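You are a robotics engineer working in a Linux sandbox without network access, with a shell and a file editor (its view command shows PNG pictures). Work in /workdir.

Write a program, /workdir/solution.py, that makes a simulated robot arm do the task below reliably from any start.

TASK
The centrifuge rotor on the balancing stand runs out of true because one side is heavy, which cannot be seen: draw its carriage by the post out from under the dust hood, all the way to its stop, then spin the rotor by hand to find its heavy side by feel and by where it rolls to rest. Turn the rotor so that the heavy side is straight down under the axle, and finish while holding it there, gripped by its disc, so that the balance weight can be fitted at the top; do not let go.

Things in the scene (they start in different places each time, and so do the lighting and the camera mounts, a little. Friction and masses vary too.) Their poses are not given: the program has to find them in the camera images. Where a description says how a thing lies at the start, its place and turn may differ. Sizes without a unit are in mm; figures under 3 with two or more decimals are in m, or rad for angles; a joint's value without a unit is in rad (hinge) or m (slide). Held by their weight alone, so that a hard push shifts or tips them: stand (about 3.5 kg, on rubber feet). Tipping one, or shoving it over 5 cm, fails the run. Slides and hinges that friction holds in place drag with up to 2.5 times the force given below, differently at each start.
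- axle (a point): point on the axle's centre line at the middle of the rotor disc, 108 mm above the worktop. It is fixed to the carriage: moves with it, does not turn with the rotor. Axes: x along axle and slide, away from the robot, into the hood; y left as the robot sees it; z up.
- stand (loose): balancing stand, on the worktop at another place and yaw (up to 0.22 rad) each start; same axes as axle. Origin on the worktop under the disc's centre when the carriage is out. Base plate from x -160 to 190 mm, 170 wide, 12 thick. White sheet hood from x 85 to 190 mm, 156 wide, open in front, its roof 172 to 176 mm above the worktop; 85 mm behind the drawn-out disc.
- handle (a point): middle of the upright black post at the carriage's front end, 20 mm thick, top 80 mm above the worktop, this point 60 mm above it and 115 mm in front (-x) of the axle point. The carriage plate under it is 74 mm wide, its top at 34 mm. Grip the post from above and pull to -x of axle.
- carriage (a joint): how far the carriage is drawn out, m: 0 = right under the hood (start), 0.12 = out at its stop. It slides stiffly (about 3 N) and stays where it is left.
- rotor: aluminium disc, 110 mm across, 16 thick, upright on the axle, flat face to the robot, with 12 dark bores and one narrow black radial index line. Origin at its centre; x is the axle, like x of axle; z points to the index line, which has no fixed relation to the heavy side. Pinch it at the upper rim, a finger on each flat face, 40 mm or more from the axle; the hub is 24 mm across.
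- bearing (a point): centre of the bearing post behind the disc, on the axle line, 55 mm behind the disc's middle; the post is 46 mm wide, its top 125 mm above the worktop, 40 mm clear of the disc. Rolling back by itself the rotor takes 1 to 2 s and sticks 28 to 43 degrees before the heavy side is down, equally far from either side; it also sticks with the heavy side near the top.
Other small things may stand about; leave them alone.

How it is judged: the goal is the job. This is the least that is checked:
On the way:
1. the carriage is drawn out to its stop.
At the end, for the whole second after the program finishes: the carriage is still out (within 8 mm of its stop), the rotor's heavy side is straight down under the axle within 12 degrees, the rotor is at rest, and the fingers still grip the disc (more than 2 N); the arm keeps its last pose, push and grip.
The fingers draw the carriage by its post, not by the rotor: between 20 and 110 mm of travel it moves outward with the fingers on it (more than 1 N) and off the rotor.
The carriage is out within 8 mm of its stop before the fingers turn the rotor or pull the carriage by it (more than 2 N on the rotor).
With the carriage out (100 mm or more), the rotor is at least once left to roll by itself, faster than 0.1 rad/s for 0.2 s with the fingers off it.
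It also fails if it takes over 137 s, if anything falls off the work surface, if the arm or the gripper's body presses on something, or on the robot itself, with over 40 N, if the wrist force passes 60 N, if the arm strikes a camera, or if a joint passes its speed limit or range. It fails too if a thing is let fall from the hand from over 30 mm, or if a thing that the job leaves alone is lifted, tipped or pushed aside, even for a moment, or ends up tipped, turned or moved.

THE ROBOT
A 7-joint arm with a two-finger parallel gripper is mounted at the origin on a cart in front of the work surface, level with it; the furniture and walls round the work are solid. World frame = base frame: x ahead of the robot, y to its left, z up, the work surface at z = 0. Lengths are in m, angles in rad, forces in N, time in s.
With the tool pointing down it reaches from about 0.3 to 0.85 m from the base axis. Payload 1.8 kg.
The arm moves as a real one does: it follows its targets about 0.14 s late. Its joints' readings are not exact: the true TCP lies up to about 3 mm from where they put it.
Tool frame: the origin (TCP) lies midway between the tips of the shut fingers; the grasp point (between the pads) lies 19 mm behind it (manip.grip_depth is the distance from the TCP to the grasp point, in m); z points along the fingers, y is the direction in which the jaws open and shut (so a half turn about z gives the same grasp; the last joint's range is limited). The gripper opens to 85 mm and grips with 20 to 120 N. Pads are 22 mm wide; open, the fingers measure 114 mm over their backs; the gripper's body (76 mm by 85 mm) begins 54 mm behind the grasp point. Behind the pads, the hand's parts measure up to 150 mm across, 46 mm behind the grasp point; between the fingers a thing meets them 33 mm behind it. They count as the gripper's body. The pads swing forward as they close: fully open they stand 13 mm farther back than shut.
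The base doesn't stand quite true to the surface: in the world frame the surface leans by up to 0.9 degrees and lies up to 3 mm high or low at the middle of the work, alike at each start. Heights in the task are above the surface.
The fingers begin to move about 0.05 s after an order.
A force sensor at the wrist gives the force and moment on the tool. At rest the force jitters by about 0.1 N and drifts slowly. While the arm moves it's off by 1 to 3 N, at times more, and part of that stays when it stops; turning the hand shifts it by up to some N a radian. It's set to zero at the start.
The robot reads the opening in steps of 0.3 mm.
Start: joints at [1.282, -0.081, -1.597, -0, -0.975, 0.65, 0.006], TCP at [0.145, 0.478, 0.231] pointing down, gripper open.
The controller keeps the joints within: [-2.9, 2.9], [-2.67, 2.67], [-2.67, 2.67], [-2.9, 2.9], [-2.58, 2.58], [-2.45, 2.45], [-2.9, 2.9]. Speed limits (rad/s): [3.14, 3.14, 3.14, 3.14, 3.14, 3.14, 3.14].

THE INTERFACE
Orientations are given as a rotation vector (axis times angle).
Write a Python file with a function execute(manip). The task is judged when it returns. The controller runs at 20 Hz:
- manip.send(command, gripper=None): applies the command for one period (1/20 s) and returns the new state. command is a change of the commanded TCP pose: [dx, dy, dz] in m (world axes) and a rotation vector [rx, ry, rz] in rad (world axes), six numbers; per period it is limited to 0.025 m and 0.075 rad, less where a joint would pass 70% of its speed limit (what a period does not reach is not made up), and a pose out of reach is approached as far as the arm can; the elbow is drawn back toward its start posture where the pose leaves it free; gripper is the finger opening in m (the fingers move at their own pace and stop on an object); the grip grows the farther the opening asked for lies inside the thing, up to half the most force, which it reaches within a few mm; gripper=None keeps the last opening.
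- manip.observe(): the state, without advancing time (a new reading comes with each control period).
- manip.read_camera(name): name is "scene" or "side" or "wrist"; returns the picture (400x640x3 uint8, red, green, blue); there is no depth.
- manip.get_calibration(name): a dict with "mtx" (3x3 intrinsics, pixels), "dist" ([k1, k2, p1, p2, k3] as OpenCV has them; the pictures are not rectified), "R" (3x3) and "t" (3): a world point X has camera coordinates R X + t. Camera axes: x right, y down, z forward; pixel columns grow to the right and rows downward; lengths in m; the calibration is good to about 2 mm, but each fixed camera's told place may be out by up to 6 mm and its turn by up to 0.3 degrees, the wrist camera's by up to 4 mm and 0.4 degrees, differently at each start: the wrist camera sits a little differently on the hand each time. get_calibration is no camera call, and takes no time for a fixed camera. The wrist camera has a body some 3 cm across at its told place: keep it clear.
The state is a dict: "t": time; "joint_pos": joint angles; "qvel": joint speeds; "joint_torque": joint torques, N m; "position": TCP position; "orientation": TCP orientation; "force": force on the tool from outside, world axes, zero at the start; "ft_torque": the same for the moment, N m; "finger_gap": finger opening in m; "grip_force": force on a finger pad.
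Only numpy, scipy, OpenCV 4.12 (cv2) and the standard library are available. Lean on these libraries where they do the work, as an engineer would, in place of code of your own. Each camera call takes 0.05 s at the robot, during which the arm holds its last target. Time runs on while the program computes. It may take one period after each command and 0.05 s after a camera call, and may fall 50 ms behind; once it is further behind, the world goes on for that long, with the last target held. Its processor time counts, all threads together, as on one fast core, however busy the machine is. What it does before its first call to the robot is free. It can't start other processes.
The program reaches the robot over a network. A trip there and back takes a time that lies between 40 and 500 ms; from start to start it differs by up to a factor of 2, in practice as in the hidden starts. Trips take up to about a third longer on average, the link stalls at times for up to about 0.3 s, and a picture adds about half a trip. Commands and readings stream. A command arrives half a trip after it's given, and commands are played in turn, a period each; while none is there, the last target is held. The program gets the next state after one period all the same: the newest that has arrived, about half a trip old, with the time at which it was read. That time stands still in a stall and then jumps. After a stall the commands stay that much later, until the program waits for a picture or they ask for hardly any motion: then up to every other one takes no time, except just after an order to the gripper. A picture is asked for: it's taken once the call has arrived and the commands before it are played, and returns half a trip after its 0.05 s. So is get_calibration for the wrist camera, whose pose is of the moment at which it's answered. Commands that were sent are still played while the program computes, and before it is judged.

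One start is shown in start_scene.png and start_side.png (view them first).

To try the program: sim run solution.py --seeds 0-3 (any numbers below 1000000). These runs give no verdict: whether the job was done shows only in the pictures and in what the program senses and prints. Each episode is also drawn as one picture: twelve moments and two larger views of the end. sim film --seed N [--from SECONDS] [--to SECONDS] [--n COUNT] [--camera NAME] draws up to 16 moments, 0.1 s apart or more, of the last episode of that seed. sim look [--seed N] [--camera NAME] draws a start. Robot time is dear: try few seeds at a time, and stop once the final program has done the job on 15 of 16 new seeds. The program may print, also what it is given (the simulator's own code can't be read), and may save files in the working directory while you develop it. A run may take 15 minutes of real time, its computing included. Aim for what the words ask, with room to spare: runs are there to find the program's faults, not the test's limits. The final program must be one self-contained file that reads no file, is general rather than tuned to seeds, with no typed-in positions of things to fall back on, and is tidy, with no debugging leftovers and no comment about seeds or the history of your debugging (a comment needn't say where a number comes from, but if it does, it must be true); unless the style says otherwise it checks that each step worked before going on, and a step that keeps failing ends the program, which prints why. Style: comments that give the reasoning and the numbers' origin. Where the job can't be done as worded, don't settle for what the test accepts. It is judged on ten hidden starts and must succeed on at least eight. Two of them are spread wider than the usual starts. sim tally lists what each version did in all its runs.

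View /workdir/start_scene.png

View /workdir/start_side.png

```bash
cd /workdir; ls -la; sim --help; sim run --help; sim look --help; sim film --help; nproc; python3 -V
```

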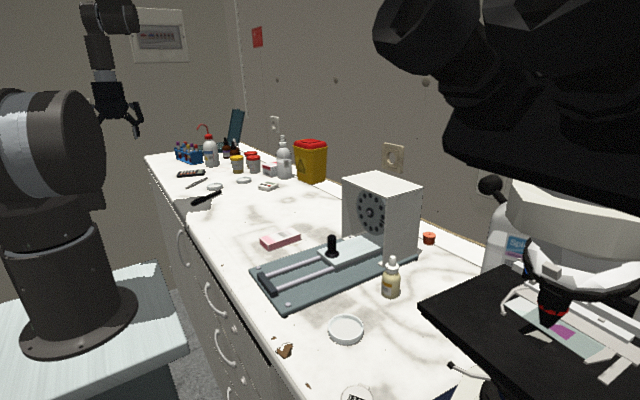

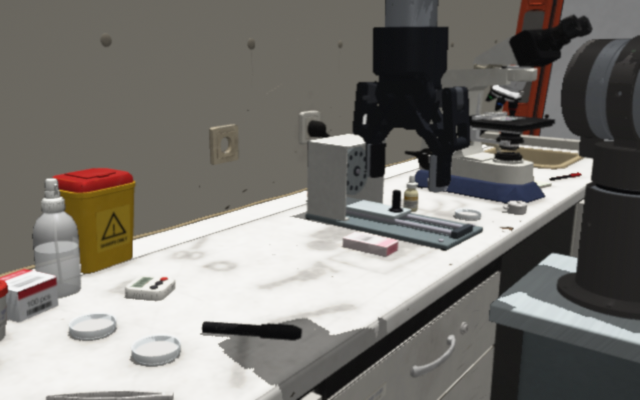

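```text
total 732
drwxr-xr-x  3 agent agent   4096 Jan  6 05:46 .
drwxr-xr-x 23 root  root    4096 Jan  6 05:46 ..
drwxr-xr-x  2 agent agent   4096 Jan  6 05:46 pics
-rw-r--r--  1 agent agent 468630 Jan  1  1970 start_scene.png
-rw-r--r--  1 agent agent 265000 Jan  1  1970 start_side.png
usage: sim [-h] {run,look,film,tally} ...

positional arguments:
  {run,look,film,tally}

options:
  -h, --help            show this help message and exit
usage: sim run [-h] [--seeds SEEDS] [--film] program

positional arguments:
  program

options:
  -h, --help     show this help message and exit
  --seeds SEEDS
  --film
usage: sim look [-h] [--seed SEED] [--camera CAMERA]

options:
  -h, --help       show this help message and exit
  --seed SEED
  --camera CAMERA
usage: sim film [-h] [--seed SEED] [--from START] [--to STOP] [--n N]
                [--camera CAMERA]

options:
  -h, --help       show this help message and exit
  --seed SEED
  --from START
  --to STOP
  --n N
  --camera CAMERA
4
Python 3.13.15
```

```bash
cd /workdir; ls pics; for s in 1 2 3; do sim look --seed $s; done; sim look --seed 1 --camera wrist; ls pics
cat > probe.py <<'E'
import numpy as np, cv2, pickle
np.set_printoptions(precision=4, suppress=True)
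def execute(manip):
    s=manip.observe(); print(s)
    print([a for a in dir(manip) if not a.startswith('_')], manip.grip_depth)
    for n in ['scene','side','wrist']:
        c=manip.get_calibration(n); print(n,c, -np.array(c['R']).T@c['t'])
        im=manip.read_camera(n); print(manip.observe()['t'])
        cv2.imwrite(f'p_{n}.png',im[...,::-1])
    for i in range(5): print(manip.send([0]*6)['t'])
E
sim run probe.py --seeds 0
```

```text
picture: /workdir/pics/look_1.png
picture: /workdir/pics/look_2.png
picture: /workdir/pics/look_3.png
picture: /workdir/pics/look_4.png
look_1.png
look_2.png
look_3.png
look_4.png
seed 0: ran (3.43 s)
  peaks (forces smoothed over 0.04 s; joint_speed as a share of its limit): {'wrist_N': 0.11, 'joint_speed': 0.0}
  printed:
    {'t': 0.0, 'joint_pos': array([ 1.2821, -0.0756, -1.5973,  0.0013, -0.9774,  0.6505,  0.0062]), 'qvel': array([-0.0004, -0.0004, -0.0001,  0.0001, -0.0009,  0.0027,  0.0002]), 'joint_torque': array([  0.1956, -33.6825,  46.9334,  -1.6481,   2.3048,  -0.0206,
             0.0296]), 'position': array([0.1444, 0.4771, 0.2282]), 'orientation': array([ 2.5206,  1.8688, -0.0112]), 'force': array([0., 0., 0.]), 'ft_torque': array([-0.0021, -0.0014, -0.0031]), 'grip_force': 0.0, 'finger_gap': 0.085462}
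    ['IKError', 'get_calibration', 'grip_depth', 'observe', 'read_camera', 'send'] 0.0187
    scene {'mtx': array([[319.7155,   0.    , 322.9666],
           [  0.    , 319.7155, 202.3729],
           [  0.    ,   0.    ,   1.    ]]), 'dist': array([-0.0365,  0.    ,  0.    ,  0.    ,  0.    ]), 'R': array([[ 0.824 , -0.5664, -0.0181],
           [-0.2224, -0.2939, -0.9296],
           [ 0.5212,  0.77  , -0.3681]]), 't': array([-0.4513,  0.211 ,  0.5676])} [ 0.123  -0.6306  0.397 ]
    0.325
    side {'mtx': array([[638.1572,   0.    , 314.912 ],
           [  0.    , 638.1572, 195.6347],
           [  0.    ,   0.    ,   1.    ]]), 'dist': array([0.0823, 0.    , 0.    , 0.    , 0.    ]), 'R': array([[-0.8255, -0.5642, -0.0148],
           [-0.1068,  0.1819, -0.9775],
           [ 0.5542, -0.8053, -0.2104]]), 't': array([0.4764, 0.1411, 1.0541])} [-0.1759  1.092   0.3667]
    0.8333
    wrist {'mtx': array([[372.0441,   0.    , 313.2507],
           [  0.    , 372.0441, 199.0573],
           [  0.    ,   0.    ,   1.    ]]), 'dist': array([-0.021,  0.   ,  0.   ,  0.   ,  0.   ]), 'R': array([[ 0.9569, -0.2903, -0.0002],
           [-0.2779, -0.9163,  0.2884],
           [-0.0839, -0.2759, -0.9575]]), 't': array([0.0238, 0.4399, 0.5202])} [0.1431 0.5535 0.3712]
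    1.6
    1.6583
    1.7083
    1.7417
    1.7833
    1.8333
seed 0 drawn, picture: /workdir/pics/film_1_0.png
1 run
```

View /workdir/pics/look_1.png

View /workdir/pics/look_2.png

View /workdir/pics/look_3.png

View /workdir/pics/look_4.png

View /workdir/pics/film_1_0.png

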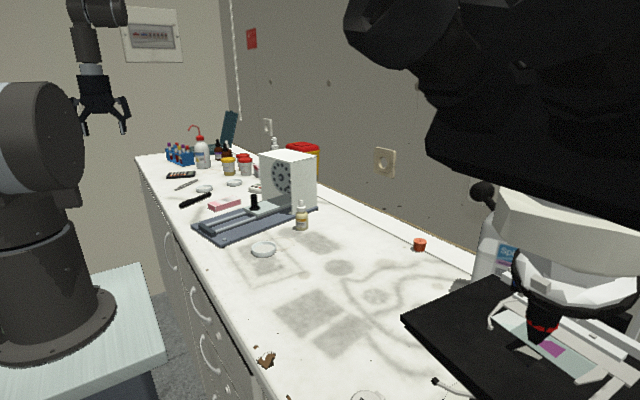

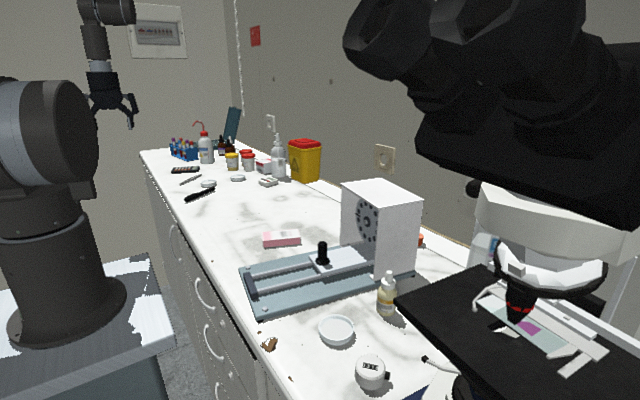

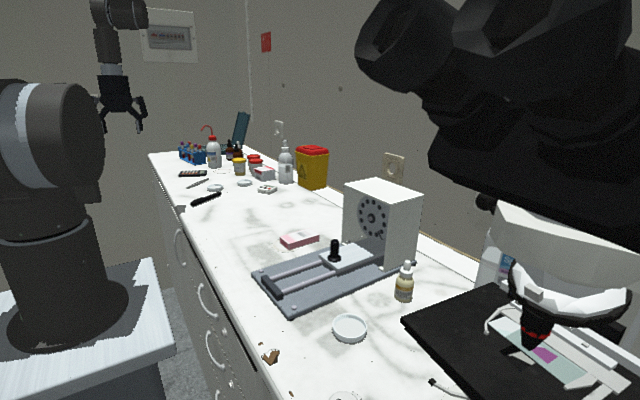

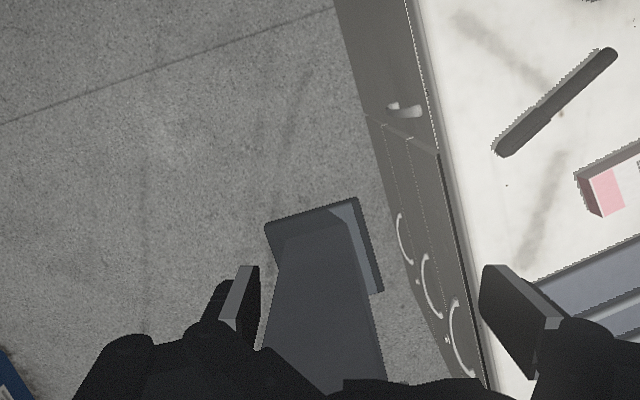

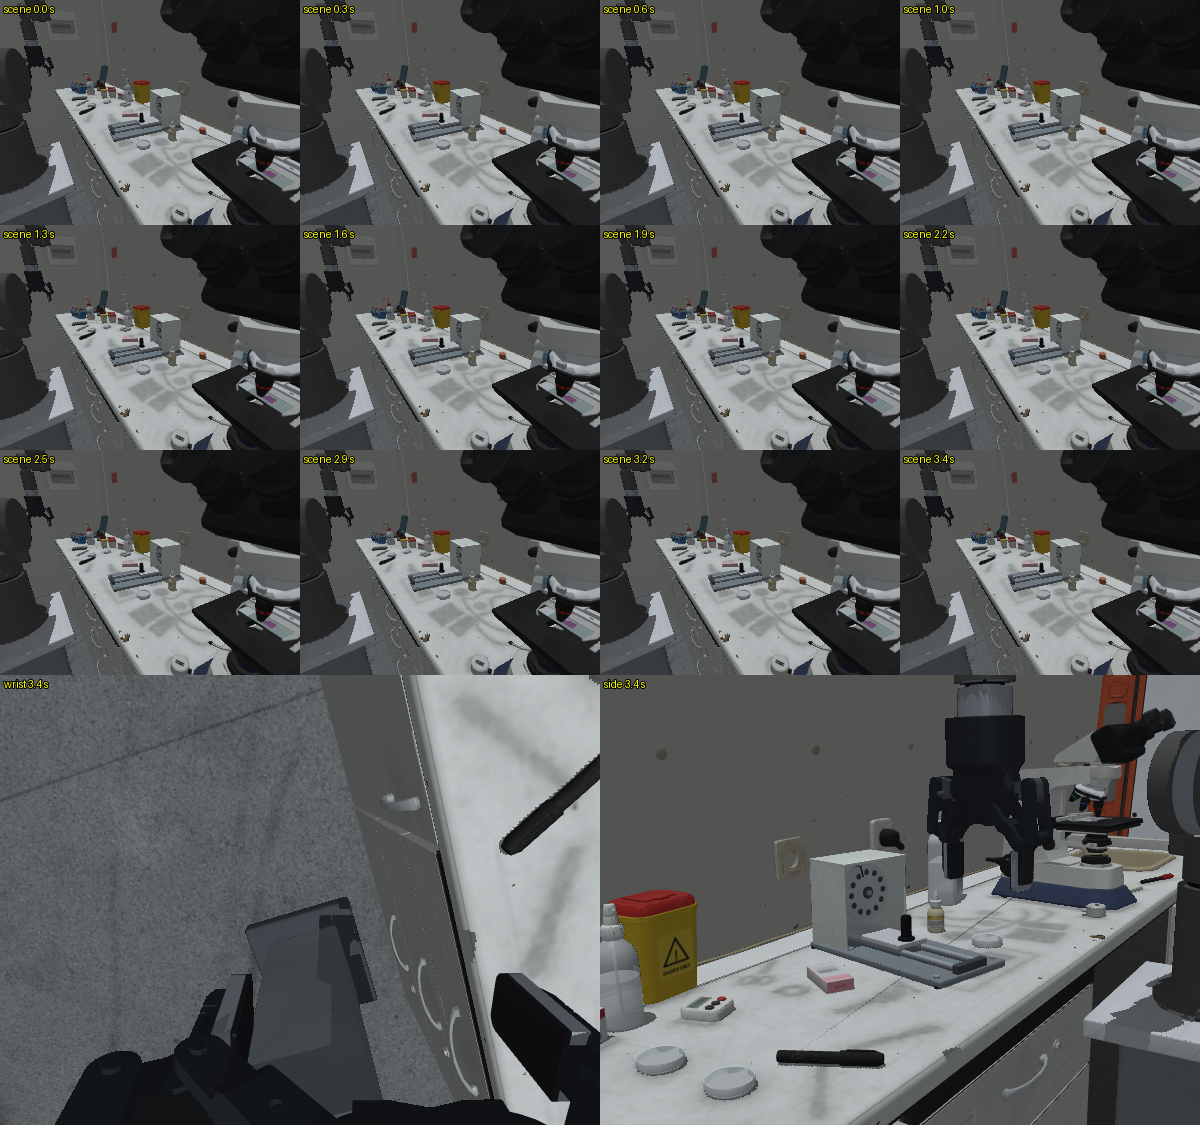

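```bash
cd /workdir; mkdir -p data; cat > probe.py <<'E'
import numpy as np, cv2, pickle, time, os
from scipy.spatial.transform import Rotation as Ro
np.set_printoptions(precision=4, suppress=True, linewidth=160)
DOWN=Ro.from_matrix([[0,1,0],[1,0,0],[0,0,-1]])
def execute(manip):
    log=[];pics=[]
    s=manip.observe(); P=s['position'].copy(); R=Ro.from_rotvec(s['orientation'])
    def send(c,g=None):
        s=manip.send(c,g); log.append(dict(s,cmd=P.copy())); return s
    def move(p,r,T):
        nonlocal P,R
        n=int(T*20); u=np.linspace(0,1,n+1); w=np.diff(u*u*(3-2*u))
        d=np.r_[np.array(p)-P,(r*R.inv()).as_rotvec()]
        for k in w: P=P+d[:3]*k; send(d*k)
        R=r
        for i in range(16): s=send(np.zeros(6))
        print(s['t'],s['position']-P,(Ro.from_rotvec(s['orientation'])*R.inv()).as_rotvec(),s['joint_pos'],s['force'])
    def pic(n):
        im=manip.read_camera(n); pics.append((n,im,manip.get_calibration(n),manip.observe()))
    pic('scene');pic('side')
    move([0.30,0.2,0.36],Ro.from_rotvec([0,-0.35,0])*DOWN,2.5); pic('wrist')
    move([0.33,0.0,0.36],Ro.from_rotvec([0,-0.45,0])*DOWN,2); pic('wrist');pic('scene');pic('side')
    move([0.45,0.0,0.36],DOWN,2); pic('wrist')
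    move([0.45,0.0,0.36],Ro.from_rotvec([-0.8,0,0])*DOWN,2); pic('wrist');pic('scene');pic('side')
    k=len(os.listdir('data'))
    pickle.dump((log,pics),open(f'data/a{int(time.time()*1000)%10**8}.pkl','wb'))
E
sim run probe.py --seeds 1-2; ls data
cat > show.py <<'E'
import pickle,sys,cv2,numpy as np
log,pics=pickle.load(open(sys.argv[1],'rb'))[:2]
ims=[p[1][...,::-1] for p in pics]
if len(sys.argv)>2: ims=[ims[int(i)] for i in sys.argv[2].split(',')]
while len(ims)%3: ims.append(ims[0]*0)
cv2.imwrite('v.png',np.vstack([np.hstack(ims[i:i+3]) for i in range(0,len(ims),3)]))
E
python3 show.py data/$(ls data|tail -1)
```

View /workdir/v.png

```text
seed 1: ran (20.44 s)
  peaks (forces smoothed over 0.04 s; joint_speed as a share of its limit): {'wrist_N': 1.02, 'joint_speed': 0.27}
  printed:
    4.275 [0.0007 0.0014 0.0031] [ 0.0077 -0.0012  0.0031] [ 0.9528 -0.7429 -1.8517 -0.2874 -1.2478  0.5592 -0.7193] [-0.3623  0.7909  0.3588]
    7.9583 [-0.0001  0.0011  0.003 ] [ 0.0064 -0.0004  0.0036] [ 0.0066 -1.0328 -1.9819  0.0045 -1.3288  0.4132 -1.5645] [-0.3402  0.61    0.7246]
    12.9583 [0.0009 0.0013 0.0025] [ 0.0081 -0.0002  0.    ] [ 0.0016 -0.2034 -1.4356  0.0086 -1.1113  0.798  -1.5664] [ 0.5407  0.6519 -0.1197]
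    16.775 [0.0011 0.0012 0.0033] [ 0.0088 -0.0017  0.0008] [ 0.6318 -0.0118 -1.5193 -0.7055 -1.137   0.9144 -1.1405] [0.5429 2.3189 0.5707]
seed 2: ran (22.31 s)
  peaks (forces smoothed over 0.04 s; joint_speed as a share of its limit): {'wrist_N': 0.93, 'joint_speed': 0.27}
  printed:
    4.4667 [0.0007 0.0014 0.0031] [ 0.0077 -0.001   0.003 ] [ 0.9529 -0.7427 -1.8517 -0.2873 -1.2477  0.5592 -0.7191] [-0.0177  0.5068  0.3928]
    8.5417 [-0.0004  0.0009  0.0028] [0.0062 0.0004 0.0031] [ 0.0066 -1.0328 -1.9819  0.0042 -1.3298  0.4131 -1.5642] [0.1927 0.3255 0.3128]
    14.0167 [0.001  0.0012 0.0027] [ 0.008  -0.0011 -0.    ] [ 0.0016 -0.2037 -1.4352  0.0084 -1.1122  0.7967 -1.5664] [-0.1954 -0.0726  0.0073]
    18.0833 [0.0011 0.0013 0.0033] [ 0.0091 -0.0019  0.0009] [ 0.6318 -0.012  -1.5192 -0.7053 -1.1368  0.9143 -1.1405] [0.2242 0.5148 0.1508]
seed 1 drawn, picture: /workdir/pics/film_3_1.png
seed 2 drawn, picture: /workdir/pics/film_3_2.png
2 run
a14485894.pkl
a14487025.pkl
```

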